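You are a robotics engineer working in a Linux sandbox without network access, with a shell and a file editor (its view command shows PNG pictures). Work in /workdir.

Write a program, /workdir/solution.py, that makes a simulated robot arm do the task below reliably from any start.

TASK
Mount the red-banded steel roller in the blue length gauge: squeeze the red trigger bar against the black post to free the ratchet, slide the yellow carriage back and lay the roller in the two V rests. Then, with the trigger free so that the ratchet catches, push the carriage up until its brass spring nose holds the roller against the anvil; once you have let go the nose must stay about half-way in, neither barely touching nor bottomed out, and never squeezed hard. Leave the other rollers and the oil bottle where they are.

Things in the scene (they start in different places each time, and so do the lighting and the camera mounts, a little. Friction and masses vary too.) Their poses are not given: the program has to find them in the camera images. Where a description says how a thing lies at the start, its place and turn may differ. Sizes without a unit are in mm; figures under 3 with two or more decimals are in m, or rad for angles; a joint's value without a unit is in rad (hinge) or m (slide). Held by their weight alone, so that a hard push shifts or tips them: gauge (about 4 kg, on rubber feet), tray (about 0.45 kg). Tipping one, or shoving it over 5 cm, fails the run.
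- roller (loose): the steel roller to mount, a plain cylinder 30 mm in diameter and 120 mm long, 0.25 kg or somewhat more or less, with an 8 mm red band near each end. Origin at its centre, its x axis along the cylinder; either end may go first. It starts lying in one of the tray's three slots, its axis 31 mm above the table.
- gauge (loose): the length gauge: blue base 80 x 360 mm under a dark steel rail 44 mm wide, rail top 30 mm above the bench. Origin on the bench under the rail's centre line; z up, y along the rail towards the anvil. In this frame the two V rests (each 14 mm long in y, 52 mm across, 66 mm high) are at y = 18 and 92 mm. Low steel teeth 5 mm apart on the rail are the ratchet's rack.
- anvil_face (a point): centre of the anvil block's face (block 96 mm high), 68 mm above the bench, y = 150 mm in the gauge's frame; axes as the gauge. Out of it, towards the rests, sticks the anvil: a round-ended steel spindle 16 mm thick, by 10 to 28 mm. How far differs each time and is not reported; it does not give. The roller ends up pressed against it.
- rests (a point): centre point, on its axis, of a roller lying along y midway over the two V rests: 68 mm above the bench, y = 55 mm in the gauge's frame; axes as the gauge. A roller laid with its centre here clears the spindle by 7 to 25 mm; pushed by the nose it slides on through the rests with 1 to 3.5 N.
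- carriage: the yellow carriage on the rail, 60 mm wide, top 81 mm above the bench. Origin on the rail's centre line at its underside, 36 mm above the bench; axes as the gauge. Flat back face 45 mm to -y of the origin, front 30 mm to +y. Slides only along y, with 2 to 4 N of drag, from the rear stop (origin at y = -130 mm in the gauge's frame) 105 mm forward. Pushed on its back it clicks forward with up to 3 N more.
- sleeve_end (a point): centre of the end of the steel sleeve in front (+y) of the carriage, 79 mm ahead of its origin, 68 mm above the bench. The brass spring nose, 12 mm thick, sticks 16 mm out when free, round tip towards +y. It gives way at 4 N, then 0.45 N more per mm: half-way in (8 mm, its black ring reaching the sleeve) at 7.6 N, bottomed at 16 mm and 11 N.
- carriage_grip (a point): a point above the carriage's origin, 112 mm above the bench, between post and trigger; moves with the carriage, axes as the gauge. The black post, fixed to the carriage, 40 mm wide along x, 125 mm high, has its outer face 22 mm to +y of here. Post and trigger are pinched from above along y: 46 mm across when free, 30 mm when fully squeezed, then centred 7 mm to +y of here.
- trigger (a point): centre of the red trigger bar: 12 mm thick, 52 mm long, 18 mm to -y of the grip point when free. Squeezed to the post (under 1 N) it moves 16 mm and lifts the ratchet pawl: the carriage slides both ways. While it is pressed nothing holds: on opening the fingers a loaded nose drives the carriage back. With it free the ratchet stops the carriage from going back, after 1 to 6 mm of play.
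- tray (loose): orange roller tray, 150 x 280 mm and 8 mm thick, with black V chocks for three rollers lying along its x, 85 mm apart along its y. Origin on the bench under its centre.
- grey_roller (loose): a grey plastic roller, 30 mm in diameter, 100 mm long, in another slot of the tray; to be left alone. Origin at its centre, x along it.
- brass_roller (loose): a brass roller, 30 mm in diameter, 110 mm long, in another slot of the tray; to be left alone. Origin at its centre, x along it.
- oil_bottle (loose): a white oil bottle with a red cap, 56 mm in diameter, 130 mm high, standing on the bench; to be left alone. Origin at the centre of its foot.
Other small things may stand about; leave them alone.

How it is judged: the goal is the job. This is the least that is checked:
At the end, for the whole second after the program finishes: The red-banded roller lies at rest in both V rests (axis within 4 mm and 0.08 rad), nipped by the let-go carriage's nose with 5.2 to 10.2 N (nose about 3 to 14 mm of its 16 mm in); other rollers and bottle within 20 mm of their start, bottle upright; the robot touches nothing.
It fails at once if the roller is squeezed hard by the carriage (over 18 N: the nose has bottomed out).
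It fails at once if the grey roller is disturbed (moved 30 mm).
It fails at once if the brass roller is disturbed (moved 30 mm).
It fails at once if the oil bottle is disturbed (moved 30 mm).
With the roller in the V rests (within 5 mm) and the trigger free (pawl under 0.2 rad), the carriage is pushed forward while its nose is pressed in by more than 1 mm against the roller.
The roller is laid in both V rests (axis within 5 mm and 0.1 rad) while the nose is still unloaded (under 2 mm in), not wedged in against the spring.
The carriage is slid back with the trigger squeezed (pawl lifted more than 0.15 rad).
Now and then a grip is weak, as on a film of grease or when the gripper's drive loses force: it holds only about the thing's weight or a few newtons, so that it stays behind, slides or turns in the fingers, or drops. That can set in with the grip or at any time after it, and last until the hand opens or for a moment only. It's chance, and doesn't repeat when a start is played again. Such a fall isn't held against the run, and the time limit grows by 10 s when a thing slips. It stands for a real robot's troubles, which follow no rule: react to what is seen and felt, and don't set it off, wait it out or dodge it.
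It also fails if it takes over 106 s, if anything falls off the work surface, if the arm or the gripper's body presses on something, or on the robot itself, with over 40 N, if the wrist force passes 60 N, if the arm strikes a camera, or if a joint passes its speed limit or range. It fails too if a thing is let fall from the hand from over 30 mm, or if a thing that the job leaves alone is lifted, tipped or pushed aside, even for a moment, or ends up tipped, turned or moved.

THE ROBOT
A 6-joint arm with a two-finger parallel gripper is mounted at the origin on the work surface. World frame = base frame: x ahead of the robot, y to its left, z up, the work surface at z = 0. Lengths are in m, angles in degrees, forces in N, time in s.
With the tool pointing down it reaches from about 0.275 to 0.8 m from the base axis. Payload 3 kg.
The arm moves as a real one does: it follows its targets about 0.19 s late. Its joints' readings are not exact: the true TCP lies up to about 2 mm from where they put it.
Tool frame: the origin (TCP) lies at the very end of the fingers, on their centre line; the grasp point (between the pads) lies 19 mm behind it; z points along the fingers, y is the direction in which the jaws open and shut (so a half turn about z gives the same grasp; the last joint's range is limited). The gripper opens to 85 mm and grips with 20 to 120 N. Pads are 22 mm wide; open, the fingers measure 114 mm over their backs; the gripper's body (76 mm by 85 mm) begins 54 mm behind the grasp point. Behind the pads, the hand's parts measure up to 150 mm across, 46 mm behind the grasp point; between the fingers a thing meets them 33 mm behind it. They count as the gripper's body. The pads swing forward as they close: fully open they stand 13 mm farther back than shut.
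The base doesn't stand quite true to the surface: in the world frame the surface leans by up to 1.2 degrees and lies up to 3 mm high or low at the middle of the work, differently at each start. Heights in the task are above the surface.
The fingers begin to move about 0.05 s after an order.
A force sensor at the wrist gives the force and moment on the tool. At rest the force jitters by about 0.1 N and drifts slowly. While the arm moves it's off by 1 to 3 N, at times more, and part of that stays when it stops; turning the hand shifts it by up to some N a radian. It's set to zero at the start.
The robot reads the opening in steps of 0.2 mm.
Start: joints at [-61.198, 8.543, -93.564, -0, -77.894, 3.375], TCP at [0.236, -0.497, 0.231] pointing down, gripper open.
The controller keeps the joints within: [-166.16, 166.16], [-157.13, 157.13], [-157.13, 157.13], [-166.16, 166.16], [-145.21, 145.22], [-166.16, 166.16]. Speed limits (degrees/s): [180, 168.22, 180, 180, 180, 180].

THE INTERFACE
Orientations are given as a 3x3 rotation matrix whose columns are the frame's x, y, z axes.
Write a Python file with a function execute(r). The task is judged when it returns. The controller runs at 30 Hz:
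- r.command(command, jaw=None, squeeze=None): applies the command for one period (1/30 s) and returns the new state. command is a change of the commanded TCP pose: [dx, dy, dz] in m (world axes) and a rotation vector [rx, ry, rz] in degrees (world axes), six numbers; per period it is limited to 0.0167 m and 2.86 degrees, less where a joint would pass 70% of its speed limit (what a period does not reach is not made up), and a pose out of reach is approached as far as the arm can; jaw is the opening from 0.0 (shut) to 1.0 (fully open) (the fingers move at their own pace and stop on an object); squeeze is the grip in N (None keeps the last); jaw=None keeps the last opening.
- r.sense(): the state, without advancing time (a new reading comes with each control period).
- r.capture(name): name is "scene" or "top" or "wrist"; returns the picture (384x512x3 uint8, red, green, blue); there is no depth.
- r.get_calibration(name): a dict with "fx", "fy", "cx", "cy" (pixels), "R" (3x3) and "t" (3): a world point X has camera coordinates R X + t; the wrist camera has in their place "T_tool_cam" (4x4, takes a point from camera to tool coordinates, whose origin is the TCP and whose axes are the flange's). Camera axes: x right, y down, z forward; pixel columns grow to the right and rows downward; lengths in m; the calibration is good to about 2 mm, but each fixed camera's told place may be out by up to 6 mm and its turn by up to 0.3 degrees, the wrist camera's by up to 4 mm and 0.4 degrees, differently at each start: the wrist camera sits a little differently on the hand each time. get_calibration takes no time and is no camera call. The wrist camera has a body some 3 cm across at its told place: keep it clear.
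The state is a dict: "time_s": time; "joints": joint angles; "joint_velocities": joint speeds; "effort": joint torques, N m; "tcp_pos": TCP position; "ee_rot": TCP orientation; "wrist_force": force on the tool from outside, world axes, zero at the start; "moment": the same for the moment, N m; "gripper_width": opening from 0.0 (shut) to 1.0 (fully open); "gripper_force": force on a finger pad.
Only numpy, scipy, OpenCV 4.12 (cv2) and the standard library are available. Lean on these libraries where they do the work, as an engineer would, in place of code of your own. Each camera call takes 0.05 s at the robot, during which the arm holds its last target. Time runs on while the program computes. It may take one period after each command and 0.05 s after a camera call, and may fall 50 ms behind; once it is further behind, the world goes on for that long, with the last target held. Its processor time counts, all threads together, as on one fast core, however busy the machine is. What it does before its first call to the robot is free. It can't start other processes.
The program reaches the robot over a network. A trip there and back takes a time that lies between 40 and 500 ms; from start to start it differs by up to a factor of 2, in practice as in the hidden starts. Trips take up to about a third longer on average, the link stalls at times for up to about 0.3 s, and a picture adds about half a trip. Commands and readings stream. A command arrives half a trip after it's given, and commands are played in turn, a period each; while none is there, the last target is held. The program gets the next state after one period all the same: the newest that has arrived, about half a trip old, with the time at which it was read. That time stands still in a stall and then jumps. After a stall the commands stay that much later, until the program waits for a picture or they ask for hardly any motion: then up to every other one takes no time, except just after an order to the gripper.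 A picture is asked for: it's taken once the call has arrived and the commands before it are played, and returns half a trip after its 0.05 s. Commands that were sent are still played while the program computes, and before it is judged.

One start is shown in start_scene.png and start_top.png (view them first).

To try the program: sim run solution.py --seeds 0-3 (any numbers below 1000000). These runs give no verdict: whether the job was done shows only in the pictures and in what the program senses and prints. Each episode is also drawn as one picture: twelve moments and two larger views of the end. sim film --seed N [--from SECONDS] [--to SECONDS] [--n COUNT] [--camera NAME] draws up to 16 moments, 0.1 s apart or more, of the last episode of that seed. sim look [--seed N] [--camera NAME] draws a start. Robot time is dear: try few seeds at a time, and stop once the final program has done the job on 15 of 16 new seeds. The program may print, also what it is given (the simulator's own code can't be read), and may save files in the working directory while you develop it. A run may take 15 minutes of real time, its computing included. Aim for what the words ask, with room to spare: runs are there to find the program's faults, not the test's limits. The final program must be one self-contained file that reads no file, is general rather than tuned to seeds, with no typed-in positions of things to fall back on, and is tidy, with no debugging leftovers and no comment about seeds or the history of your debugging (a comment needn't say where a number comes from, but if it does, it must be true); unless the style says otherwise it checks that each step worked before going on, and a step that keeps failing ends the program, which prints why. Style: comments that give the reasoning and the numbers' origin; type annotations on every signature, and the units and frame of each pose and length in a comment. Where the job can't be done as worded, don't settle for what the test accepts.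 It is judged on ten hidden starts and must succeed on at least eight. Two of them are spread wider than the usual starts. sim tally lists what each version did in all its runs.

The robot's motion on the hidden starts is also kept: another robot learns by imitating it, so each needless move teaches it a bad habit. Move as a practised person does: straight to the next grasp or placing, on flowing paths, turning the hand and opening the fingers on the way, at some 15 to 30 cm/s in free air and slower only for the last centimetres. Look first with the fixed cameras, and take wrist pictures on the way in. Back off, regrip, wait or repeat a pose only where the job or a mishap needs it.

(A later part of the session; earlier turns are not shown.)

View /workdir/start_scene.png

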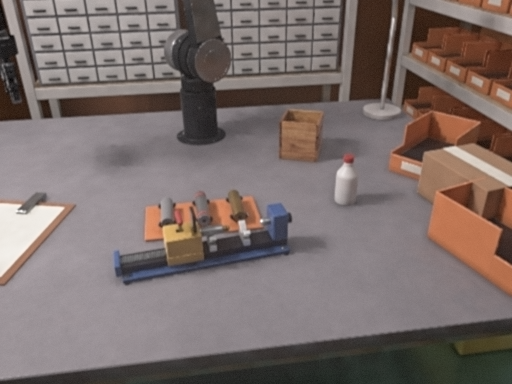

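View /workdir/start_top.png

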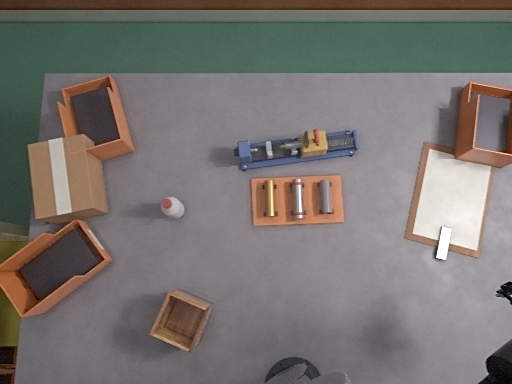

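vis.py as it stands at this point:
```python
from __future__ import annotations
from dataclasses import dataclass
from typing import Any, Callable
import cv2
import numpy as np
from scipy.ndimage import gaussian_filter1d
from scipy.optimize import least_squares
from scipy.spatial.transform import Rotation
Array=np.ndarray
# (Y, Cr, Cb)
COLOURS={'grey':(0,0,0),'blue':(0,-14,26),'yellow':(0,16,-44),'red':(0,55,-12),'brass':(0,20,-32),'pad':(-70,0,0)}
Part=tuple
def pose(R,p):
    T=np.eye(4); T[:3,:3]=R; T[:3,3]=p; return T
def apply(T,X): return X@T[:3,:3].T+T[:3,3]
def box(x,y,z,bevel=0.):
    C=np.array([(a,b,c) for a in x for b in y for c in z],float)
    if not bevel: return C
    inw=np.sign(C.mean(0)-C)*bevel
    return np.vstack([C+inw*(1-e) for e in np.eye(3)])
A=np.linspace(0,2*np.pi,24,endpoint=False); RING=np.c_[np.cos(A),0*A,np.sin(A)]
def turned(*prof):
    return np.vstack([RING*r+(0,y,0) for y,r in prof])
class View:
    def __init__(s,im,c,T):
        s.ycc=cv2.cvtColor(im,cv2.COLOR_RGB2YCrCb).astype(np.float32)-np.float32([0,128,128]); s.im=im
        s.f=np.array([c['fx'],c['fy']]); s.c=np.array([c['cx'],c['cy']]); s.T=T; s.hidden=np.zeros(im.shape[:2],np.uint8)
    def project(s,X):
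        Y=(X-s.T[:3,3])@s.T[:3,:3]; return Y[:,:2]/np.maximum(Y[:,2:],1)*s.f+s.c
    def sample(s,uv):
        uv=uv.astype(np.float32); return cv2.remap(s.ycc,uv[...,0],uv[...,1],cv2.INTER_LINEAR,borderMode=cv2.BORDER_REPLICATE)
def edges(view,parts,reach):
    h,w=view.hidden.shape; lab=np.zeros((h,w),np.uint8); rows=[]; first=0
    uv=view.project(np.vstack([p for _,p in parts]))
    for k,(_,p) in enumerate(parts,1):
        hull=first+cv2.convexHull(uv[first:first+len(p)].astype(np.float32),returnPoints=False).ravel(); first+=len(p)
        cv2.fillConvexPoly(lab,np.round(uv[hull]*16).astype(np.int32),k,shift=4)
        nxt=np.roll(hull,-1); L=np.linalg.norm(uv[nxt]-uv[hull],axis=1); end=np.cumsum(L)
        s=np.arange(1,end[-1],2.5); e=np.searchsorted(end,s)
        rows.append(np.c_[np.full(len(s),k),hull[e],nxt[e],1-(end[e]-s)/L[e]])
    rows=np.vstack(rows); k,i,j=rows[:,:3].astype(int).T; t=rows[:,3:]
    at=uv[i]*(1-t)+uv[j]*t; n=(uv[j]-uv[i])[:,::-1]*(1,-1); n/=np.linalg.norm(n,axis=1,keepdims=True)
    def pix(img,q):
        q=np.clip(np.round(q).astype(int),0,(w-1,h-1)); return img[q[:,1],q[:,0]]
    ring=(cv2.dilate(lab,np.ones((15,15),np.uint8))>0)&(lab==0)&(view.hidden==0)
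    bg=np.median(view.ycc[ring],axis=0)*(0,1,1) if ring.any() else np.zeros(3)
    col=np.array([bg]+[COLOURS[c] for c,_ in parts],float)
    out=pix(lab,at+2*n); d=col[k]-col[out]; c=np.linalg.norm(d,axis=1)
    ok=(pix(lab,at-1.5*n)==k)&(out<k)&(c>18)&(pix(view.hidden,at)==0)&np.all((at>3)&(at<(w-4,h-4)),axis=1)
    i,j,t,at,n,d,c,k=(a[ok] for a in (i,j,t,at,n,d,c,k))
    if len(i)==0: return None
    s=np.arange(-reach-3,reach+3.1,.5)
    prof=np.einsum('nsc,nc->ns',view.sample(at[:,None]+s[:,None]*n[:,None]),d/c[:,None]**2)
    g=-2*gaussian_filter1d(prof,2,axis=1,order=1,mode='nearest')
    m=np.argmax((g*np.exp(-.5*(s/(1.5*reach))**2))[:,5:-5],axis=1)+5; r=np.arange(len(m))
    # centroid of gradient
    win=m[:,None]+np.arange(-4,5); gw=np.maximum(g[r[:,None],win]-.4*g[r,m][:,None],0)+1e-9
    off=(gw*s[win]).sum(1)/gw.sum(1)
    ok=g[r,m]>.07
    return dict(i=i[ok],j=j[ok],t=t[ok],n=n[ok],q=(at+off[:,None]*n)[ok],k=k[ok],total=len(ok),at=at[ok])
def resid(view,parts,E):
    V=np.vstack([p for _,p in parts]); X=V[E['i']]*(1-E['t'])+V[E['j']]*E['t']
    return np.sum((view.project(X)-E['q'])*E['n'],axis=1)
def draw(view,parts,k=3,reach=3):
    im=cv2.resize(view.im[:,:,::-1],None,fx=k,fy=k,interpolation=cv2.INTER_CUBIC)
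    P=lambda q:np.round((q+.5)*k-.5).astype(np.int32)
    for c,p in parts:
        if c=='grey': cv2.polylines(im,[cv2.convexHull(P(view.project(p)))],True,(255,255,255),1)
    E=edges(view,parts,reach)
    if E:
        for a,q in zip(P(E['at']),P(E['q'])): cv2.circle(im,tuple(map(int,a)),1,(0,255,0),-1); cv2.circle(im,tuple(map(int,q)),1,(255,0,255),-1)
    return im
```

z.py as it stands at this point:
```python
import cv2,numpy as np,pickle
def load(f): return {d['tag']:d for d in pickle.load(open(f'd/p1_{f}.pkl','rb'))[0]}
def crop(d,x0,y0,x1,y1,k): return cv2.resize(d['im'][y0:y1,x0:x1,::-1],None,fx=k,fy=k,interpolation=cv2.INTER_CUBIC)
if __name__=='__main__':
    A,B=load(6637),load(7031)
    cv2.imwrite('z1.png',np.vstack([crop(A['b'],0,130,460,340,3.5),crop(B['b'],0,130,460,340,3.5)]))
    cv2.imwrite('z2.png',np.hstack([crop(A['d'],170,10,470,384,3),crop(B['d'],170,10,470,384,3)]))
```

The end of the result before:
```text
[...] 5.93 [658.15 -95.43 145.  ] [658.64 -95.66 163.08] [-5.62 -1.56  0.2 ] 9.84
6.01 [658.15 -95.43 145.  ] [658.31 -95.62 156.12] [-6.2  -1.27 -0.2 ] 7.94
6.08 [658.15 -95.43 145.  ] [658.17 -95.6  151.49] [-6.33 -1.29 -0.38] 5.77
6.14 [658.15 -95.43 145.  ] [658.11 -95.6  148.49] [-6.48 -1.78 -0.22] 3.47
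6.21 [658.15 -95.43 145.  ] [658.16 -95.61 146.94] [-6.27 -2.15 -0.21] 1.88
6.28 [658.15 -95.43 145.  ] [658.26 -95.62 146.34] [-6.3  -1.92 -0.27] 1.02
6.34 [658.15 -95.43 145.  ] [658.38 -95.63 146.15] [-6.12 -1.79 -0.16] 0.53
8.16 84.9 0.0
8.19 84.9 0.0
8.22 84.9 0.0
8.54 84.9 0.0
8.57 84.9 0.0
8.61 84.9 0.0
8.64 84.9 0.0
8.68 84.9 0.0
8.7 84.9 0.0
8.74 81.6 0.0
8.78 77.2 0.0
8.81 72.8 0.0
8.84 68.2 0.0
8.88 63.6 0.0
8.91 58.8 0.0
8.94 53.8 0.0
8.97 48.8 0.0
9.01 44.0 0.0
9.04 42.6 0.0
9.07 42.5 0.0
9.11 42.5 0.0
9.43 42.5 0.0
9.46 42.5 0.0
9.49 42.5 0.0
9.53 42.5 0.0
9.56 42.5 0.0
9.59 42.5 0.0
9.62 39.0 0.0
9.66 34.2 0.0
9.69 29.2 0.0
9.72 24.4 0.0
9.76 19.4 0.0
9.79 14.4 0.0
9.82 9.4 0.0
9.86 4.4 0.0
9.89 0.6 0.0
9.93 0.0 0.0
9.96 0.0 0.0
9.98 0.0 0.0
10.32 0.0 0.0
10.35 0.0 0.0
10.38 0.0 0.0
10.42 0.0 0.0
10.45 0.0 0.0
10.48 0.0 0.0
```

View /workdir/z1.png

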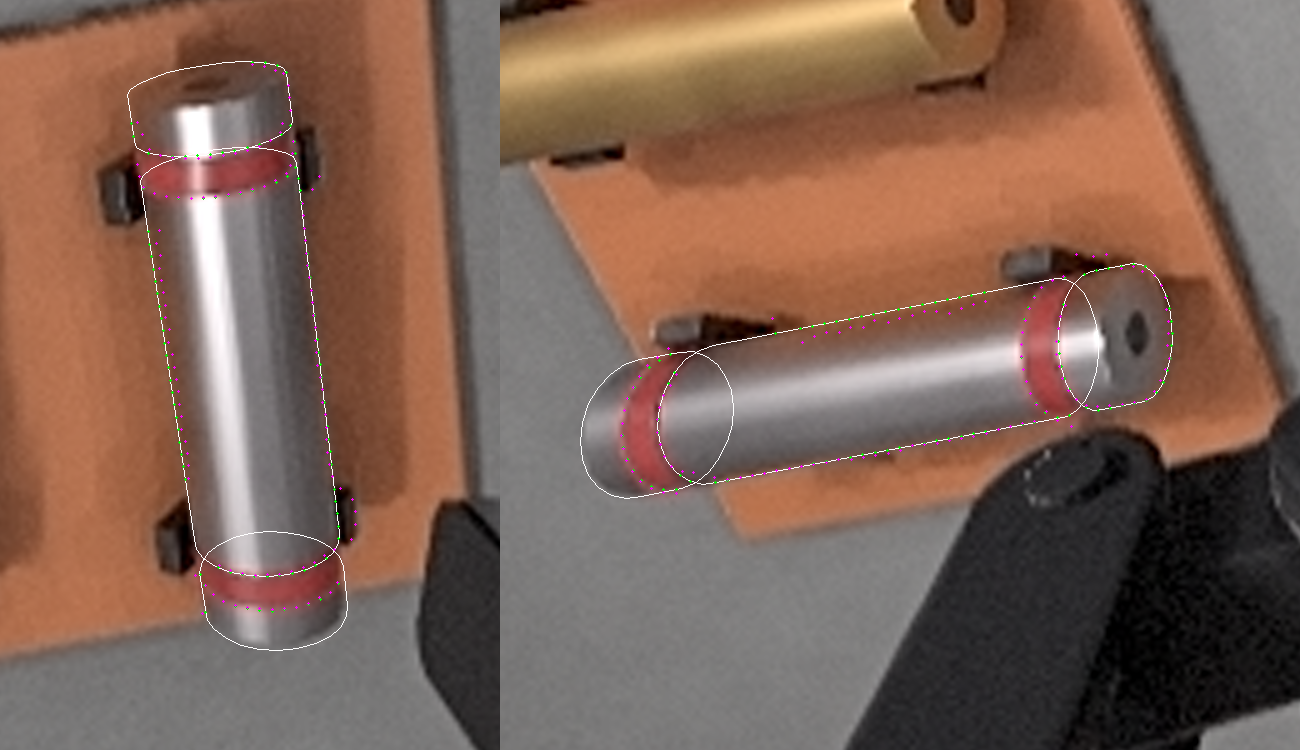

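```bash
cd /workdir; cat > solution.py <<'E'
"""Mount the red-banded roller in the length gauge.

The fixed cameras give rough places. Wrist pictures taken on the way in give exact ones, by
fitting simple 3D models to the colour edges in them. The nose is set by sight as well: its
spring (0.45 N/mm) is too soft to be felt through the ratchet's clicks (3 N).

Lengths are in mm, angles in degrees, forces in N, times in s; only Arm and View see the robot's
metres. A pose is a 4x4 matrix from a thing's own frame to the world, unless a comment names
another frame. The roller's own frame here has y along its axis, like the gauge's.
"""
from __future__ import annotations

from itertools import combinations
from typing import Any, Callable, NamedTuple, Sequence

import cv2
import numpy as np
from scipy.ndimage import gaussian_filter1d
from scipy.optimize import least_squares
from scipy.spatial.transform import Rotation

Array = np.ndarray
State = dict[str, Any]

RATE = 30.0          # Hz, the controller's
JAW_SPAN = 85.0      # mm, fully open
TRIES = 4            # goes at one step before the program gives up

# Gauge frame, mm, from the task sheet.
AXIS_Z = 68.0        # height of nose, spindle and a roller in the rests
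RESTS_Y = 55.0       # centre of a roller midway over the rests
SLEEVE_Y = 79.0      # sleeve's end, ahead of the carriage's origin
BACK_Y = -45.0       # carriage's back face, from its origin
PINCH_Y = 7.0        # middle of post and squeezed trigger, from the carriage's origin
NOSE = 16.0          # the nose's travel
SPINDLE_TIP_Y = (122.0, 140.0)   # anvil face at 150, less 28 to 10 of spindle
HALF_ROLLER = 60.0
TRAY_AXIS_Z = 31.0   # a roller's axis in a tray slot, above the bench
BAND = (42.0, 50.0)  # a band's edges from the roller's centre, measured in wrist pictures

# Chosen, gauge frame, mm.
OPEN_Y = -115.0      # carriage: nose 15 clear of the roller, back 15 clear of the rear stop
PINCH_Z = 97.0       # TCP: the pads span the trigger (112) and clear the carriage's top (81)
CLEAR_Z = 148.0      # TCP: over the post (125), the tallest part of the gauge
CARRY_Z = 130.0      # TCP: a held roller, which ends level with the TCP, passes over the post
PUSH_Z = 64.0        # TCP: on the back face (36 to 81), above the rear stop (about 45)
GRIP_DEPTH = 16.0    # roller's axis behind the TCP: mid-pad, fingertips 7 above the tray
PUSH_IN = 11.5       # nose's way in before letting go: the 8 wanted plus the mean play of 3.5
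NOSE_OK = (4.5, 11.5)   # the teeth allow 8 +- 2.5; 1 more either way for the measurement

# Mean speeds in mm/s and degrees/s; a move peaks at 1.57 times its mean.
FREE, NEAR, FINE = 200.0, 110.0, 35.0
TURN = 48.0          # peaks at 75, under the controller's 86
BUMP = 22.0          # N of unforeseen force that ends a move; the push needs up to 16


class Failed(Exception):
    """A step that cannot be done; the text says why."""


# ---------------------------------------------------------------------------------- geometry

def pose(xyz: Sequence[float] = (0, 0, 0), rpy: Sequence[float] = (0, 0, 0)) -> Array:
    """Pose from a place (mm) and turns about the fixed x, y, z axes (degrees)."""
    T = np.eye(4)
    T[:3, :3] = Rotation.from_euler("xyz", rpy, degrees=True).as_matrix()
    T[:3, 3] = xyz
    return T


def apply(T: Array, points: Array) -> Array:
    """Points (mm) of T's own frame, expressed in the frame T is given in."""
    return points @ T[:3, :3].T + T[:3, 3]


def hand(xyz: Sequence[float], yaw: float = 0.0, lean: float = 0.0) -> Array:
    """Tool pose, TCP at xyz (mm): pointing down, camera side at yaw, wrist leant away from it."""
    return pose(xyz, (180.0, -lean, yaw))


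def box(x: Sequence[float], y: Sequence[float], z: Sequence[float], bevel: float = 0.0) -> Array:
    """Corners (mm) of a box between the given bounds, its edges bevelled if asked."""
    corners = np.array([(a, b, c) for a in x for b in y for c in z], float)
    if not bevel:
        return corners
    inward = np.sign(corners.mean(0) - corners) * bevel
    return np.vstack([corners + inward * (1 - axis) for axis in np.eye(3)])


def turned(*profile: tuple[float, float], z: float = 0.0) -> Array:
    """Points (mm) of a round body along y at height z, from its (y, radius) profile."""
    angle = np.linspace(0, 2 * np.pi, 24, endpoint=False)
    ring = np.c_[np.cos(angle), 0 * angle, np.sin(angle)]
    return np.vstack([ring * radius + (0, y, z) for y, radius in profile])


# ------------------------------------------------------------------------------------ models

# Paints as (Y, Cr, Cb) steps from neutral grey, read off the pictures. Coloured edges are found
# by chroma alone, which shadows and highlights shift least. Bare steel mirrors whatever is near
# it, so only its borders with paint count. A "screen" only hides what is behind it.
PAINT = {"steel": (0, 0, 0), "screen": (0, 0, 0), "blue": (0, -14, 26), "yellow": (0, 16, -44),
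         "brass": (0, 20, -32), "red": (0, 45, -10), "black": (-70, 0, 0)}


class Part(NamedTuple):
    """A convex piece of a model. Higher layers hide lower ones; within a layer the pieces stand
    in a row along their y axis, and the one nearer the camera hides the others."""
    paint: str
    layer: int
    points: Array                        # mm, in the model's frame
    along: Array = np.array([0.0, 1.0, 0.0])


def placed(T: Array, parts: Sequence[Part]) -> list[Part]:
    """The parts moved to the pose T (mm)."""
    return [Part(p.paint, p.layer, apply(T, p.points), T[:3, :3] @ p.along) for p in parts]


# Sizes (mm, each model in its own frame) are the task sheet's where it has them; the rest, such
# as bevels, skirts and the blocks' widths, were measured in wrist pictures.
FRAME = [
    Part("blue", 0, box((-40, 40), (-175, 185), (6, 11))),
    Part("steel", 1, box((-22, 22), (-175, 150), (29, 30))),
    Part("screen", 2, box((-31, 31), (-187, -173), (10, 47))),
    Part("screen", 2, box((-27, 27), (10, 26), (30, 66))),
    Part("screen", 2, box((-27, 27), (84, 100), (30, 66))),
    Part("screen", 4, turned((SPINDLE_TIP_Y[0], 9), (150, 9), z=AXIS_Z)),
    Part("blue", 4, box((-25, 25), (150, 184), (20, 96), 2.5)),
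]
CARRIAGE = [   # origin on the bench under the carriage's origin
    Part("yellow", 3, box((23, 30), (-45, 30), (18, 39))),
    Part("yellow", 3, box((-30, -23), (-45, 30), (18, 39))),
    Part("yellow", 4, box((-30, 30), (-45, 30), (36, 81), 3.5)),
    Part("steel", 4, turned((30, 10), (SLEEVE_Y, 10), z=AXIS_Z)),
    Part("screen", 5, box((-21, 21), (13, 23), (81, 126))),
    Part("screen", 5, box((-28, 28), (-26, -6), (104, 120))),
]
ROLLER = [Part(paint, 4, turned((a, 15), (b, 15))) for paint, a, b in (
    ("steel", -HALF_ROLLER, -BAND[1]), ("red", -BAND[1], -BAND[0]), ("steel", -BAND[0], BAND[0]),
    ("red", *BAND), ("steel", BAND[1], HALF_ROLLER))]


def fingers(opening: float) -> list[Part]:
    """Fingertips in the tool frame (mm) at an opening (mm); they swing back 13 as they open."""
    half, tip = opening / 2, -13.0 * (opening / JAW_SPAN) ** 2.3
    parts = []
    for s in (-1, 1):
        y = (s * half, s * (half + 6.5))
        parts += [Part("black", 0, box((-6.7, 6.7), (y[1], s * (half + 13.4)), (tip - 37, tip - 8))),
                  Part("black", 1, np.vstack([box((-11, 11), y, (tip - 37, tip - 3.7)),
                                              box((-7.3, 7.3), y, (tip,))]))]
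    return parts


def gauge_parts(gauge: Array, carriage_y: float) -> list[Part]:
    """The gauge at its pose, the carriage's origin at carriage_y (mm, gauge frame)."""
    return placed(gauge, FRAME) + placed(gauge @ pose((0, carriage_y, 0)), CARRIAGE)


# ------------------------------------------------------------------------------------ vision

class View:
    """A picture with the pose of the camera that took it."""

    def __init__(self, image: Array, calibration: dict[str, Any], camera: Array) -> None:
        self.ycc = cv2.cvtColor(image, cv2.COLOR_RGB2YCrCb).astype(np.float32) - np.float32([0, 128, 128])
        self.focal = np.array([calibration["fx"], calibration["fy"]])     # px
        self.centre = np.array([calibration["cx"], calibration["cy"]])    # px
        self.camera = camera
        self.hidden = np.zeros(image.shape[:2], np.uint8)                 # 1 where the hand is

    def project(self, points: Array) -> Array:
        """Pixels of world points (mm)."""
        local = (points - self.camera[:3, 3]) @ self.camera[:3, :3]
        return local[:, :2] / np.maximum(local[:, 2:], 1.0) * self.focal + self.centre

    def at_height(self, pixels: Array, z: float) -> Array:
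        """World points (mm) at world height z (mm) that are seen at the pixels."""
        rays = np.c_[(pixels - self.centre) / self.focal, np.ones(len(pixels))] @ self.camera[:3, :3].T
        return self.camera[:3, 3] + rays * (z - self.camera[2, 3]) / rays[:, 2:]

    def sample(self, pixels: Array) -> Array:
        """Interpolated (Y, Cr, Cb) at a 2D array of pixels."""
        u, v = np.moveaxis(pixels.astype(np.float32), -1, 0)
        return cv2.remap(self.ycc, u, v, cv2.INTER_LINEAR, borderMode=cv2.BORDER_REPLICATE)

    def hide_hand(self, tips: Sequence[Part]) -> None:
        """Mask the hand: the fingertips (world), and all that is black from their row down."""
        outlines = [np.round(self.project(p.points)).astype(np.int32) for p in tips]
        mask = (cv2.blur(self.ycc[..., 0], (5, 5)) < 28).astype(np.uint8)
        mask[:min(o[:, 1].min() for o in outlines)] = 0
        for outline in outlines:
            cv2.fillConvexPoly(mask, cv2.convexHull(outline), 1)
        self.hidden = cv2.dilate(mask, np.ones((7, 7), np.uint8))


class Edges(NamedTuple):
    """Points on a model's outlines, each paired with the edge found near it in a picture."""
    ends: Array      # indices of the two model points that each lies between
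    share: Array     # how far from the first to the second
    normal: Array    # outward, in the picture
    found: Array     # px
    sought: int      # how many were looked for, found or not


def match_edges(view: View, parts: Sequence[Part], reach: float) -> Edges:
    """Look up to reach (px) to both sides of the visible outlines for the expected colour step."""
    height, width = view.hidden.shape
    pixels = view.project(np.vstack([p.points for p in parts]))
    first = np.cumsum([0] + [len(p.points) for p in parts])

    def drawing_order(k: int) -> tuple[int, float]:
        span = (parts[k].points - view.camera[:3, 3]) @ parts[k].along
        return parts[k].layer, -max(0.0, span.min(), -span.max())

    order = sorted(range(len(parts)), key=drawing_order)
    labels, rows = np.zeros((height, width), np.uint8), []
    for label, k in enumerate(order, 1):
        own = pixels[first[k]:first[k + 1]].astype(np.float32)
        hull = first[k] + cv2.convexHull(own, returnPoints=False).ravel()
        cv2.fillConvexPoly(labels, np.round(pixels[hull] * 16).astype(np.int32), label, shift=4)
        after = np.roll(hull, -1)
        lengths = np.linalg.norm(pixels[after] - pixels[hull], axis=1)
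        run = np.cumsum(lengths)
        spots = np.arange(1.0, min(run[-1], 2500.0), 2.0)
        side = np.searchsorted(run, spots)
        rows.append(np.c_[np.full(len(side), label), hull[side], after[side],
                          1 - (run[side] - spots) / lengths[side]])
    table = np.vstack(rows)
    inner, ends, share = table[:, 0].astype(int), table[:, 1:3].astype(int), table[:, 3:]
    side = pixels[ends[:, 1]] - pixels[ends[:, 0]]
    at = pixels[ends[:, 0]] + share * side
    normal = side[:, ::-1] * (1, -1) / np.linalg.norm(side, axis=1, keepdims=True)

    def look_up(image: Array, where: Array) -> Array:
        u, v = np.clip(np.round(where).astype(int), 0, (width - 1, height - 1)).T
        return image[v, u]

    # The background's colour (bench or tray) is taken from a rim round the model.
    rim = (cv2.dilate(labels, np.ones((15, 15), np.uint8)) > 0) & (labels == 0) & (view.hidden == 0)
    background = np.median(view.ycc[rim], axis=0) * (0, 1, 1) if rim.any() else np.zeros(3)
    names = np.array(["background"] + [parts[k].paint for k in order])
    colours = np.array([background] + [PAINT[name] for name in names[1:]])
    outer = look_up(labels, at + 2 * normal)
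    step = colours[inner] - colours[outer]
    use = ((look_up(labels, at - 1.5 * normal) == inner) & (outer < inner)
           & (names[inner] != "screen") & (names[outer] != "screen")
           & ((names[inner] != "steel") | (outer > 0)) & (np.linalg.norm(step, axis=1) > 15)
           & (look_up(view.hidden, at) == 0) & np.all((at > 3) & (at < (width - 4, height - 4)), axis=1))
    ends, share, at, normal, step = (a[use] for a in (ends, share, at, normal, step))
    if not use.any():
        return Edges(ends, share, normal, at, 0)

    offsets = np.arange(-reach - 3, reach + 3.1, 0.5)    # px along the normal
    profile = np.einsum("nsc,nc->ns", view.sample(at[:, None] + offsets[:, None] * normal[:, None]),
                        step / np.sum(step ** 2, axis=1, keepdims=True))
    slope = -2 * gaussian_filter1d(profile, 2, axis=1, order=1, mode="nearest")   # steps per px
    best = np.argmax((slope * np.exp(-0.5 * (offsets / (1.5 * reach)) ** 2))[:, 5:-5], axis=1) + 5
    window = best[:, None] + np.arange(-4, 5)
    peak = np.take_along_axis(slope, window, axis=1)
    weight = np.maximum(peak - 0.4 * peak[:, 4:5], 0) + 1e-9      # the peak's centroid is sub-pixel
    found = at + normal * np.average(offsets[window], axis=1, weights=weight)[:, None]
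    strong = peak[:, 4] > 0.06
    return Edges(ends[strong], share[strong], normal[strong], found[strong], len(strong))


def fit(view: View, model: Callable[[Array], list[Part]], start: Sequence[float],
        spread: Sequence[float], reach: float) -> tuple[Array, float]:
    """Fit a model's parameters to a picture, narrowing the search from reach (px) down to 2.

    spread says how well each parameter is known beforehand. Returns the parameters and the
    share of the outline that then lies within 1.5 px of an edge.
    """
    x, scale = np.zeros(len(start)), np.asarray(spread, float)

    def misses(x: Array) -> Array:
        points = np.vstack([p.points for p in model(start + x * scale)])[edges.ends]
        pixels = view.project(points[:, 0] * (1 - edges.share) + points[:, 1] * edges.share)
        return np.sum((pixels - edges.found) * edges.normal, axis=1)

    def residuals(x: Array) -> Array:
        # Cauchy loss on the edges only, so that false ones count little and the prior stays whole.
        miss = misses(x) / (radius / 4)
        return np.r_[np.sign(miss) * np.sqrt(np.log1p(miss ** 2)) * radius / 4, x]

    for radius in np.geomspace(reach, 2.0, 6):
        edges = match_edges(view, model(start + x * scale), radius)
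        if len(edges.found) < 12:
            return np.asarray(start, float), 0.0
        x = least_squares(residuals, x, max_nfev=4).x
    return start + x * scale, float(np.sum(np.abs(misses(x)) < 1.5) / edges.sought)


def spot_gauge(view: View) -> tuple[Array, float] | None:
    """Rough gauge pose and carriage y (mm, gauge frame): a long blue thing with yellow on it."""
    cr, cb = np.moveaxis(view.ycc[..., 1:] - np.median(view.ycc[..., 1:], axis=(0, 1)), -1, 0)
    blue = ((cb > 9) & (cr < -2)).astype(np.uint8)
    count, labels, stats, _ = cv2.connectedComponentsWithStats(cv2.dilate(blue, np.ones((7, 7), np.uint8)))
    yellow = view.at_height(np.argwhere((cb < -22) & (cr < -0.7 * cb))[:, ::-1], 75.0)
    for label in 1 + np.argsort(-stats[1:, cv2.CC_STAT_AREA])[:5]:
        base = view.at_height(np.argwhere((labels == label) & (blue > 0))[:, ::-1], 25.0)
        centre, (a, b), yaw = cv2.minAreaRect(base[:, :2].astype(np.float32))
        gauge = pose((*centre, 0), (0, 0, yaw if a < b else yaw + 90))
        local = apply(np.linalg.inv(gauge), yellow)
        along = local[(np.abs(local[:, 0]) < 45) & (np.abs(local[:, 1]) < 185), 1]
        if 300 < max(a, b) < 450 and len(along) > 50:
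            # The carriage's middle, 7.5 behind its origin, is always in the rear half.
            middle = float(np.median(along))
            return gauge @ pose(rpy=(0, 0, 180 if middle > 0 else 0)), 7.5 - abs(middle)
    return None


def spot_rollers(view: View, heights: Sequence[float]) -> list[Array]:
    """Rough poses, likeliest first, of what may be the roller: two red spots, a band spacing
    apart for one of the axis heights (mm, world), with bare steel between them."""
    cr, cb = cv2.GaussianBlur(view.ycc[..., 1], (0, 0), 1), cv2.GaussianBlur(view.ycc[..., 2], (0, 0), 1)
    redness = np.minimum(cr + 1.1 * cb, cr)      # about nil for the orange tray, less for brass
    size = int(20 * view.focal[0] / view.camera[2, 3]) | 1       # px: 20 mm, wider than a band
    redness = cv2.morphologyEx(np.maximum(redness, 0), cv2.MORPH_TOPHAT, np.ones((size, size), np.uint8))
    spots = []
    for level in (6.0, 12.0):    # a band may be faint, or joined to something reddish beside it
        count, labels, stats, centres = cv2.connectedComponentsWithStats(
            ((redness > level) & (view.hidden == 0)).astype(np.uint8))
        for k in range(1, count):
            if 0.06 < stats[k, cv2.CC_STAT_AREA] / size ** 2 < 2.0:
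                u, v = np.round(centres[k]).astype(int)
                spots.append((float(redness[v - 2:v + 3, u - 2:u + 3].max(initial=0)), centres[k]))
    found = []
    for (red_a, a), (red_b, b) in combinations(sorted(spots, key=lambda s: -s[0])[:24], 2):
        # The visible side of a band lies about 10 mm nearer to the camera than the axis.
        ends = min((view.at_height(np.array([a, b]), z + 10) for z in heights),
                   key=lambda e: abs(np.linalg.norm(e[1] - e[0]) - sum(BAND)))
        axis = ends[1] - ends[0]
        error = abs(np.linalg.norm(axis) - sum(BAND))
        if error < 12:
            between = view.sample(np.linspace(a, b, 11)[None, 3:-3])[0, :, 1:]
            tint = float(np.median(np.linalg.norm(between, axis=1)))
            if tint < 20:
                sight = view.camera[:3, 3] - ends.mean(0)
                centre = ends.mean(0) - 10 * sight / sight[2]
                yaw = np.degrees(np.arctan2(axis[1], axis[0])) - 90
                found.append((min(red_a, red_b) - 0.5 * (error + tint), pose(centre, (0, 0, yaw))))
    return [T for _, T in sorted(found, key=lambda f: -f[0])]


def fit_roller(view: View, guess: Array, spread: Sequence[float], reach: float) -> tuple[Array, float]:
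    """Roller's pose and the fit's quality; spread is for x, y, z (mm), pitch and yaw of guess."""
    def roller(x: Array) -> Array:
        return guess @ pose(x[:3], (x[3], 0, x[4]))

    x, quality = fit(view, lambda x: placed(roller(x), ROLLER), np.zeros(5), spread, reach)
    return roller(x), quality


# --------------------------------------------------------------------------------------- arm

class Leg(NamedTuple):
    """One stretch of a path."""
    goal: Array                  # tool pose
    speed: float                 # mean, mm/s
    overlap: float = 0.0         # s that it starts before the leg ahead of it ends
    jaw: float | None = None     # opening (mm) ordered as it starts


class Arm:
    """Moves, grips and pictures, in mm."""

    def __init__(self, robot: Any) -> None:
        self.robot = robot
        self.state: State = robot.sense()
        self.target = self.tool()                    # commanded tool pose
        self.optics = robot.get_calibration("wrist")
        self.mount = np.array(self.optics["T_tool_cam"], float)    # camera in the tool frame
        self.mount[:3, 3] *= 1000

    def tool(self) -> Array:
        """The tool's pose as last read."""
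        T = pose(np.asarray(self.state["tcp_pos"]) * 1000)
        T[:3, :3] = self.state["ee_rot"]
        return T

    def opening(self) -> float:
        """The jaws' opening (mm) as last read."""
        return self.state["gripper_width"] * JAW_SPAN

    def step(self, goal: Array, jaw: float | None = None, squeeze: float | None = None) -> None:
        """One period towards the tool pose goal; jaw in mm, squeeze in N."""
        turn = Rotation.from_matrix(goal[:3, :3] @ self.target[:3, :3].T).as_rotvec(degrees=True)
        change = np.r_[(goal - self.target)[:3, 3] / 1000, turn]
        self.state = self.robot.command(change, None if jaw is None else jaw / JAW_SPAN, squeeze)
        self.target = goal

    def hold(self, seconds: float) -> None:
        """Keep the target while the arm catches up."""
        for _ in range(round(seconds * RATE)):
            self.step(self.target)

    def move(self, *legs: Leg, alarm: Callable[[], bool] | None = None) -> bool:
        """Follow the legs; False if the alarm went off on the way.

        Each leg eases in and out, and the legs are added up, so an overlap rounds a corner
        without a stop.
        """
        start, last, clock, plan = self.target, self.target, 0.0, []
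        for leg in legs:
            shift = (leg.goal - last)[:3, 3]
            turn = Rotation.from_matrix(leg.goal[:3, :3] @ last[:3, :3].T).as_rotvec(degrees=True)
            length = float(np.linalg.norm(shift))
            # The third term keeps the acceleration of short legs under 1.2 m/s^2.
            span = max(length / leg.speed, np.linalg.norm(turn) / TURN, np.sqrt(length / 240), 0.25)
            begin = max(clock - leg.overlap, 0.0)
            plan.append((begin, span, shift, turn, leg.jaw))
            last, clock = leg.goal, max(clock, begin + span)
        for tick in range(1, int(np.ceil(clock * RATE)) + 1):
            goal, jaw = start.copy(), None
            for begin, span, shift, turn, opening in plan:
                phase = min((tick / RATE - begin) / span, 1.0)
                if phase > 0:
                    done = (1 - np.cos(np.pi * phase)) / 2
                    goal[:3, 3] += done * shift
                    goal[:3, :3] = Rotation.from_rotvec(done * turn, degrees=True).as_matrix() @ goal[:3, :3]
                    if tick == int(begin * RATE) + 1:
                        jaw = opening
            self.step(goal, jaw)
            if alarm is not None and alarm():
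                return False
        return True

    def bump_alarm(self) -> Callable[[], bool]:
        """An alarm for a force that was not there before; the sensor's zero wanders."""
        before = np.array(self.state["wrist_force"])
        return lambda: bool(np.linalg.norm(self.state["wrist_force"] - before) > BUMP)

    def grip(self, squeeze: float) -> float:
        """Close with squeeze (N) until the fingers are seen to have stopped; the opening in mm."""
        self.step(self.target, 0.0, squeeze)
        for _ in range(round(2.5 * RATE)):
            before = self.opening()
            self.step(self.target)
            if self.opening() < 5 or (self.state["gripper_force"] > 1 and self.opening() < 36
                                      and abs(self.opening() - before) < 0.3):
                break
        return self.opening()

    def release(self, opening: float) -> None:
        """Open to opening (mm). Commands play in turn, so 0.2 s later the pads are 10 mm clear."""
        self.step(self.target, opening)
        self.hold(0.2)

    def fixed_view(self, name: str) -> View:
        """A picture from a fixed camera."""
        calibration = self.robot.get_calibration(name)
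        to_camera = pose(np.asarray(calibration["t"]) * 1000)
        to_camera[:3, :3] = calibration["R"]
        return View(self.robot.capture(name), calibration, np.linalg.inv(to_camera))

    def calibrate_wrist(self) -> None:
        """Correct the wrist camera's told place (out by up to 4 mm) from how it sees the fingers."""
        view = View(self.robot.capture("wrist"), self.optics, self.mount)     # world = tool frame
        tips = fingers(self.opening())
        knuckle_row = view.project(np.array([[11.0, 0.0, -44.0]]))[0, 1]
        view.hidden[int(knuckle_row):] = 1
        shift, quality = fit(view, lambda x: placed(pose(-x), tips), np.zeros(3), (3, 3, 3), 12)
        if quality < 0.5:
            raise Failed("the wrist camera does not see the fingertips")
        self.mount[:3, 3] += shift

    def wrist_view(self) -> View:
        """A wrist picture, taken once the arm has all but stopped."""
        self.hold(0.27)       # the arm runs 0.19 s late
        for _ in range(TRIES):
            image = self.robot.capture("wrist")
            self.state = self.robot.sense()
            if np.abs(self.state["joint_velocities"]).max() < 3.0:     # degrees/s: 1 mm in a picture
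                break
        tool = self.tool()
        if np.linalg.norm((tool - self.target)[:3, 3]) > 5:
            self.target = tool     # the controller dropped part of a move, and does not make it up
        view = View(image, self.optics, tool @ self.mount)
        view.hide_hand(placed(tool, fingers(self.opening())))
        return view


# --------------------------------------------------------------------------------------- job

class Job:
    """The steps of the task, and what is known of the gauge and the roller."""

    def __init__(self, robot: Any) -> None:
        self.arm = Arm(robot)
        self.gauge = np.eye(4)
        self.carriage_y = 0.0      # mm, gauge frame
        self.roller = np.eye(4)

    def run(self) -> None:
        """The whole task."""
        self.survey()
        self.open_gauge()
        self.load_roller()
        for _ in range(2):
            depth = self.nip()
            if depth <= NOSE_OK[1]:
                self.arm.move(self.rise(PUSH_Z + 60))
                print(f"Done: the nose holds the roller, {depth:.1f} mm of {NOSE:.0f} mm in.")
                return
            # The ratchet cannot give a tooth back: free the carriage and push it up again.
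            self.open_gauge(self.rise(CLEAR_Z))
            self.check_rests()
        raise Failed("the nose stays too far in")

    def in_gauge(self, T: Array) -> Array:
        """A world pose in the gauge's frame."""
        return np.linalg.inv(self.gauge) @ T

    def rise(self, height: float, jaw: float | None = None) -> Leg:
        """A leg straight up to a TCP height (mm above the bench), if the hand is lower."""
        goal = self.in_gauge(self.arm.target)
        goal[2, 3] = max(goal[2, 3], height)
        return Leg(self.gauge @ goal, FREE, jaw=jaw)

    def survey(self) -> None:
        """Find gauge and roller roughly from the start pose, where the arm hides neither."""
        gauge, rollers = None, []
        for name in ("top", "scene", "top"):
            view = self.arm.fixed_view(name)
            gauge = gauge or spot_gauge(view)
            rollers = rollers or spot_rollers(view, [TRAY_AXIS_Z])
            if gauge and rollers:
                (self.gauge, self.carriage_y), self.roller = gauge, rollers[0]
                self.arm.calibrate_wrist()
                return
        raise Failed("the fixed cameras do not show the " + ("roller" if gauge else "gauge"))

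    def locate_gauge(self, view: View) -> bool:
        """Fit the gauge's pose and the carriage's place to a wrist picture of the whole gauge."""
        guesses = [(self.gauge, self.carriage_y), spot_gauge(view)]
        for gauge, carriage_y in filter(None, guesses):
            x, quality = fit(view, lambda x: gauge_parts(gauge @ pose(x[:3], x[3:6]), x[6]),
                             np.r_[np.zeros(6), carriage_y], (15, 15, 4, 0.7, 0.7, 4, 15), 18)
            if quality > 0.55:
                self.gauge, self.carriage_y = gauge @ pose(x[:3], x[3:6]), x[6]
                return True
        return False

    def open_gauge(self, *way_out: Leg) -> None:
        """Squeeze the trigger to the post and slide the carriage back."""
        arm = self.arm

        def pinch(carriage_y: float, z: float) -> Array:
            return self.gauge @ hand((0, carriage_y + PINCH_Y, z))

        for _ in range(TRIES):
            # From 180 mm up the wrist camera takes in the whole gauge.
            arm.move(*way_out, Leg(pinch(self.carriage_y, 180), FREE, 0.2, JAW_SPAN))
            way_out = ()
            if not self.locate_gauge(arm.wrist_view()):
                continue
            bump = arm.bump_alarm()
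            slid = (arm.move(Leg(pinch(self.carriage_y, PINCH_Z + 40), NEAR),
                             Leg(pinch(self.carriage_y, PINCH_Z), NEAR, 0.25), alarm=bump)
                    and 26 < arm.grip(40.0) < 34)
            if slid:
                # The carriage sits between the pads, so it has come along if they stayed 30 apart.
                def caught() -> bool:
                    return bump() or not 26 < arm.opening() < 35

                slid = arm.move(Leg(pinch(OPEN_Y, PINCH_Z), 90.0), alarm=caught) and arm.catch_up(caught)
                self.carriage_y = self.in_gauge(arm.tool())[1, 3] - PINCH_Y
            arm.release(76.0)      # the freed trigger's back stands 31 from the hand's middle
            if slid:
                self.carriage_y = OPEN_Y
                return
            print("The carriage did not come back; taking the trigger again.")
        raise Failed("the carriage cannot be slid back")

    def load_roller(self) -> None:
        """Bring the roller to the rests, finding and taking it again if it is lost on the way."""
        in_slot = True
        for _ in range(TRIES):
            if self.pick(in_slot) and self.lay() and self.check_rests():
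                return
            print("The roller is not in the rests; looking for it.")
            self.search()
            in_slot = False
        raise Failed("the roller does not stay in the hand or in the rests")

    def search(self) -> None:
        """Find the roller after a mishap: from above the spot, then with the fixed cameras."""
        arm = self.arm
        heights = self.gauge[2, 3] + np.arange(15.0, 90.0, 4.0)     # from on the bench to on the gauge
        arm.move(self.rise(260.0, JAW_SPAN))
        view = arm.wrist_view()
        for guess in spot_rollers(view, heights)[:3]:
            roller, quality = fit_roller(view, guess, (8, 8, 15, 8, 5), 6)
            if quality > 0.5:
                self.roller = roller
                return
        for step_aside in (False, True):
            if step_aside:         # the arm itself may be what hides it
                arm.move(Leg(pose(rpy=(0, 0, -35)) @ arm.target, FREE))
            for name in ("top", "scene"):
                rollers = spot_rollers(arm.fixed_view(name), heights[2:3])
                if rollers:
                    self.roller = rollers[0]
                    return
        raise Failed("the roller is nowhere to be seen")

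    def over_roller(self, height: float) -> Array:
        """Tool pose across the roller, the TCP height (mm) above its centre."""
        roller = self.in_gauge(self.roller)
        axis = roller[:3, 1]
        # Of the two like grasps, take the one with the camera outward or towards the anvil.
        axis = axis if axis[0] + 0.6 * axis[1] > 0 else -axis
        yaw, pitch = np.degrees([np.arctan2(axis[1], axis[0]), np.arcsin(axis[2])])
        return self.gauge @ hand(roller[:3, 3], yaw, pitch) @ pose((0, 0, -height))

    def pick(self, in_slot: bool) -> bool:
        """Take the roller by its middle, so that its weight does not turn it in the fingers."""
        arm = self.arm
        for _ in range(TRIES):
            # 58 mm of opening leaves 14 beside the roller, and 27 to the neighbouring ones.
            arm.move(self.rise(CLEAR_Z), Leg(self.over_roller(115.0), FREE, 0.2))
            view = arm.wrist_view()
            expected = self.in_gauge(self.roller)[2, 3]
            heights = [TRAY_AXIS_Z] if in_slot else np.arange(15.0, 90.0, 4.0)
            bench = apply(self.gauge, self.in_gauge(self.roller)[:3, 3] * (1, 1, 0))[2]
            guesses = spot_rollers(view, bench + np.asarray(heights))[:2] + [self.roller]
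            spread = (8, 8, 1.5, 0.5, 5) if in_slot else (8, 8, 10, 4, 5)
            for guess in guesses:
                roller, quality = fit_roller(view, guess, spread, 6)
                if quality > 0.5:
                    break
            else:
                return False
            moved = np.linalg.norm((roller - self.roller)[:2, 3])
            self.roller = roller
            if moved < 35:
                break
        # On the bare bench the fingertips must stay 4 mm up.
        depth = min(GRIP_DEPTH, self.in_gauge(self.roller)[2, 3] - 4.0)
        self.held = pose((0, 0, -depth), (180, 0, 90))
        return (arm.move(Leg(self.over_roller(25.0), FREE, jaw=58.0),
                         Leg(self.over_roller(-depth), 70.0, 0.35), alarm=arm.bump_alarm())
                and 26 < arm.grip(80.0) < 34)

    def lay(self) -> bool:
        """Carry the roller over, see how it lies in the hand, and set it down in the rests."""
        arm = self.arm

        def lost() -> bool:
            return arm.opening() < 22

        if not arm.move(self.rise(CARRY_Z), Leg(self.gauge @ hand((0, RESTS_Y, CARRY_Z), 90), FREE, 0.4),
                        alarm=lost):
            return False
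        view = arm.wrist_view()
        if lost():
            return False
        # Between the pads the roller can only slide along and down, and pitch.
        tool = arm.tool()
        roller, quality = fit_roller(view, tool @ self.held, (0.3, 10, 3, 2, 0.2), 12)
        held = np.linalg.inv(tool) @ roller

        def laid(gap: float) -> Array:
            axis = self.gauge @ pose((0, RESTS_Y - 1, AXIS_Z + gap))
            return axis @ np.linalg.inv(held)

        print("held", np.round((np.linalg.inv(self.held) @ held)[:3], 3), quality)
        bump = arm.bump_alarm()
        arm.move(Leg(laid(15.0), FREE), Leg(laid(0.5), FINE, 0.25), alarm=lambda: lost() or bump())
        arm.hold(0.2)
        arm.release(52.0)
        return True

    def pusher(self, carriage_y: float, z: float = PUSH_Z) -> Array:
        """Tool pose, TCP at height z, whose shut fingertips touch the carriage standing at
        carriage_y (both mm, gauge frame).

        Turned 45 degrees, the camera has the nose in its picture's corner. Leant back 22
        degrees, the knuckles clear the trigger, and the tips lead the TCP by 11 mm.
        """
        return self.gauge @ hand((0, carriage_y + BACK_Y - 11.0, z), 45.0, 22.0)

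    def check_rests(self) -> bool:
        """Go over the post to behind the carriage, and see from there if the roller lies right."""
        arm = self.arm
        arm.move(self.rise(CLEAR_Z), Leg(self.pusher(self.carriage_y - 8, CLEAR_Z - 8), FREE, 0.25, 0.0))
        view = arm.wrist_view()
        roller, quality = fit_roller(view, self.gauge @ pose((0, RESTS_Y - 1, AXIS_Z)), (3, 10, 2, 1, 2), 10)
        (x, y, z), axis = self.in_gauge(roller)[:3, 3], self.in_gauge(roller)[:3, 1]
        print("rests", np.round([x, y, z, *axis, quality], 3))
        self.roller = roller
        return quality > 0.5 and abs(x) < 5 and abs(z - AXIS_Z) < 5 and 35 < y < 82 and axis[1] > np.cos(0.08)

    def nose_depth(self) -> float:
        """How far (mm) the nose is in, from the gap between sleeve and roller in a wrist picture."""
        for _ in range(TRIES):
            view = self.arm.wrist_view()
            roller_y = max(self.in_gauge(self.roller)[1, 3], self.carriage_y + SLEEVE_Y + 10 + HALF_ROLLER)

            def model(x: Array) -> list[Part]:
                gauge = self.gauge @ pose(x[:3], x[3:6])
                return gauge_parts(gauge, x[6]) + placed(gauge @ pose((0, x[7], AXIS_Z)), ROLLER)

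            x, quality = fit(view, model, np.r_[np.zeros(6), self.carriage_y, roller_y],
                             (2, 0.5, 2, 0.4, 0.4, 0.5, 6, 6), 9)
            print("nose", np.round(x, 2), round(quality, 2), round(NOSE - (x[7] - HALF_ROLLER - x[6] - SLEEVE_Y), 2))
            if quality > 0.45:
                self.carriage_y = x[6]
                self.roller = self.gauge @ pose((0, x[7], AXIS_Z))
                return NOSE - (x[7] - HALF_ROLLER - x[6] - SLEEVE_Y)
        raise Failed("the nose and the roller cannot be made out")

    def push(self, *legs: Leg) -> None:
        """Follow the legs, and draw back at once from a force that the nose cannot explain."""
        arm = self.arm
        if not arm.move(*legs, alarm=arm.bump_alarm()):
            arm.move(Leg(pose(-25 * self.gauge[:3, 1]) @ arm.target, FREE))
            raise Failed("the carriage is blocked")

    def nip(self) -> float:
        """Push the carriage up with the trigger free; how far (mm) the nose stays in when let go."""
        # The carriage's places (gauge frame) that put the nose PUSH_IN deep with the longest
        # and with the shortest spindle. Up to the first it can be pushed unseen.
        first, last = (tip - 2 * HALF_ROLLER - (NOSE - PUSH_IN) - SLEEVE_Y for tip in SPINDLE_TIP_Y)
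        finger_y = first - 0.5       # the carriage's place as the fingers have it
        self.push(Leg(self.pusher(self.carriage_y - 8), NEAR), Leg(self.pusher(finger_y), FINE, 0.1))
        self.carriage_y = finger_y
        for _ in range(TRIES):
            depth = self.nose_depth()
            # Under 2 mm the roller may still be sliding, but the nose is then safe for 10 more.
            advance = PUSH_IN - max(depth, 1.5)
            if self.carriage_y + advance > last + 4 and depth < 2:
                raise Failed("the roller does not meet the anvil")
            finger_y += advance
            self.carriage_y += advance
            self.push(Leg(self.pusher(finger_y), 20.0))
            if depth < 2:
                continue
            # Let go: 10 mm back is more than the ratchet's play.
            self.arm.move(Leg(self.pusher(finger_y - 10), FINE))
            self.carriage_y -= 3.5
            depth = self.nose_depth()
            if depth >= NOSE_OK[0]:
                return depth
            print("The ratchet caught a tooth early; pushing again.")
            self.push(Leg(self.pusher(finger_y), FINE))
        raise Failed("the ratchet does not hold the nose in")


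def execute(r: Any) -> None:
    """Do the task on the robot r, or print why it cannot be done."""
    try:
        Job(r).run()
    except Failed as reason:
        print(f"Stopped: {reason}.")
E
python3 - <<'E'
s=open('/workdir/solution.py').read()
s=s.replace('''    def bump_alarm(self)''','''    def catch_up(self, alarm: Callable[[], bool]) -> bool:
        """Wait until the readings show the arm near its target; False if the alarm goes off first."""
        for _ in range(round(1.5 * RATE)):
            if alarm():
                return False
            if np.linalg.norm((self.tool() - self.target)[:3, 3]) < 4:
                return True
            self.step(self.target)
        return False

    def bump_alarm(self)''')
open('/workdir/solution.py','w').write(s)
E
cat > t3.py <<'E'
from solution import *
import pickle,time
np.set_printoptions(precision=2,suppress=True,linewidth=150)
def ang(T): return Rotation.from_matrix(T[:3,:3]).as_euler('xyz',degrees=True)
class R:
    def __init__(s,D): s.D=D; s.tag='w0'
    def sense(s): return s.D[s.tag]['s']
    def command(s,*a): return s.sense()
    def capture(s,n): return s.D[s.tag if n=='wrist' else n]['im']
    def get_calibration(s,n): return s.D['w0' if n=='wrist' else n]['c']
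for f in (6637,7031):
    D={d['tag']:d for d in pickle.load(open(f'd/p1_{f}.pkl','rb'))[0]}
    r=R(D); j=Job(r); t=time.process_time(); m=j.arm.mount.copy(); j.survey(); print(time.process_time()-t,(j.arm.mount-m)[:3,3],j.gauge[:3,3],ang(j.gauge),j.carriage_y,j.roller[:3,3],ang(j.roller))
    v=j.arm.fixed_view('scene'); g=spot_gauge(v); print('scene',g and (g[0][:3,3],ang(g[0]),g[1]),[T[:3,3] for T in spot_rollers(v,[31])])
    g0=j.gauge,j.carriage_y
    for tag in ['a','b','c','d','e']:
        r.tag=tag; v=j.arm.wrist_view(); j.gauge,j.carriage_y=g0; t=time.process_time(); ok=j.locate_gauge(v); print(tag,ok,round(time.process_time()-t,2),j.gauge[:3,3],ang(j.gauge),j.carriage_y)
    for tag in 'fde':
        r.tag=tag; v=j.arm.wrist_view(); t=time.process_time()
        for g in spot_rollers(v,np.arange(15,90,4.))[:2]:
            T,q=fit_roller(v,g,(8,8,10,4,5),6); print(tag,g[:3,3],T[:3,3],ang(T),q,time.process_time()-t)
E
OMP_NUM_THREADS=1 python3 t3.py
```

```text
0.24303305900000005 [ 1.96 -1.82  3.81] [654.77 -54.89   0.  ] [  0.    0.  -11.6] -43.877497221705624 [450.27 -87.07  31.  ] [  0.     0.   -86.38]
scene None []
a True 0.28 [653.42 -54.36  -1.08] [ 1.11  0.32 -7.93] -44.43595463923031
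b True 0.31 [653.53 -54.74  -0.85] [ 0.9   0.51 -7.76] -44.450700621801545
c True 0.28 [654.27 -55.25  -1.38] [ 0.48  0.   -7.85] -45.18732523893344
d True 0.29 [654.17 -57.34  -1.37] [ 0.38  1.07 -8.01] -44.92140730763261
e True 0.28 [650.31 -75.27  -1.93] [ 0.75  0.37 -7.88] -23.92400041826411
f [438.18 -87.61  35.  ] [442.46 -88.55  30.65] [ -0.82   0.   -86.14] 0.958904109589041 0.15523882800000033
f [438.12 -87.63  35.  ] [442.42 -88.56  30.56] [ -0.86   0.   -86.15] 0.958904109589041 0.28717747900000035
d [434.46 -91.51  35.  ] [442.13 -92.01  32.51] [ -1.12   0.   -86.32] 0.9714285714285714 0.17113607599999936
d [434.75 -91.35  35.  ] [442.34 -91.82  32.72] [ -1.05   0.   -86.33] 0.9714285714285714 0.3024948369999998
e [435.  -89.6  39. ] [441.57 -89.69  33.1 ] [ -0.98   0.   -86.2 ] 0.9402985074626866 0.15770201499999992
e [438.64 -89.84  43.  ] [444.99 -89.86  36.25] [ -0.26   0.   -86.46] 0.9285714285714286 0.2883796849999998
0.16675338199999956 [1.42 2.09 3.41] [701.24  -7.04   0.  ] [0.   0.   7.25] -32.43801575948275 [483.73  62.79  31.  ] [  0.     0.   102.64]
scene (array([769.  , -29.83,   0.  ]), array([ 0.  ,  0.  , -8.15]), -34.544763793839536) []
a True 0.27 [702.23 -12.77  -4.59] [0.02 1.12 8.2 ] -40.74937638381075
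b True 0.24 [702.81 -13.1   -4.34] [0.37 1.15 8.09] -40.031275969540566
c True 0.23 [703.39 -13.28  -4.92] [0.13 0.67 8.07] -41.042971888301366
d True 0.26 [704.51 -15.14  -3.74] [-0.22  1.55  8.1 ] -39.859462864922726
e True 0.16 [700.9   -2.32  -5.57] [-0.24  1.08  8.19] -52.3367224007883
d [478.91  49.1   35.  ] [486.27  50.12  33.73] [  0.84   0.   102.08] 0.9642857142857143 0.07778559399999985
d [478.78  49.15  35.  ] [486.25  50.11  33.7 ] [  0.84   0.   102.07] 0.9642857142857143 0.13985440300000018
```

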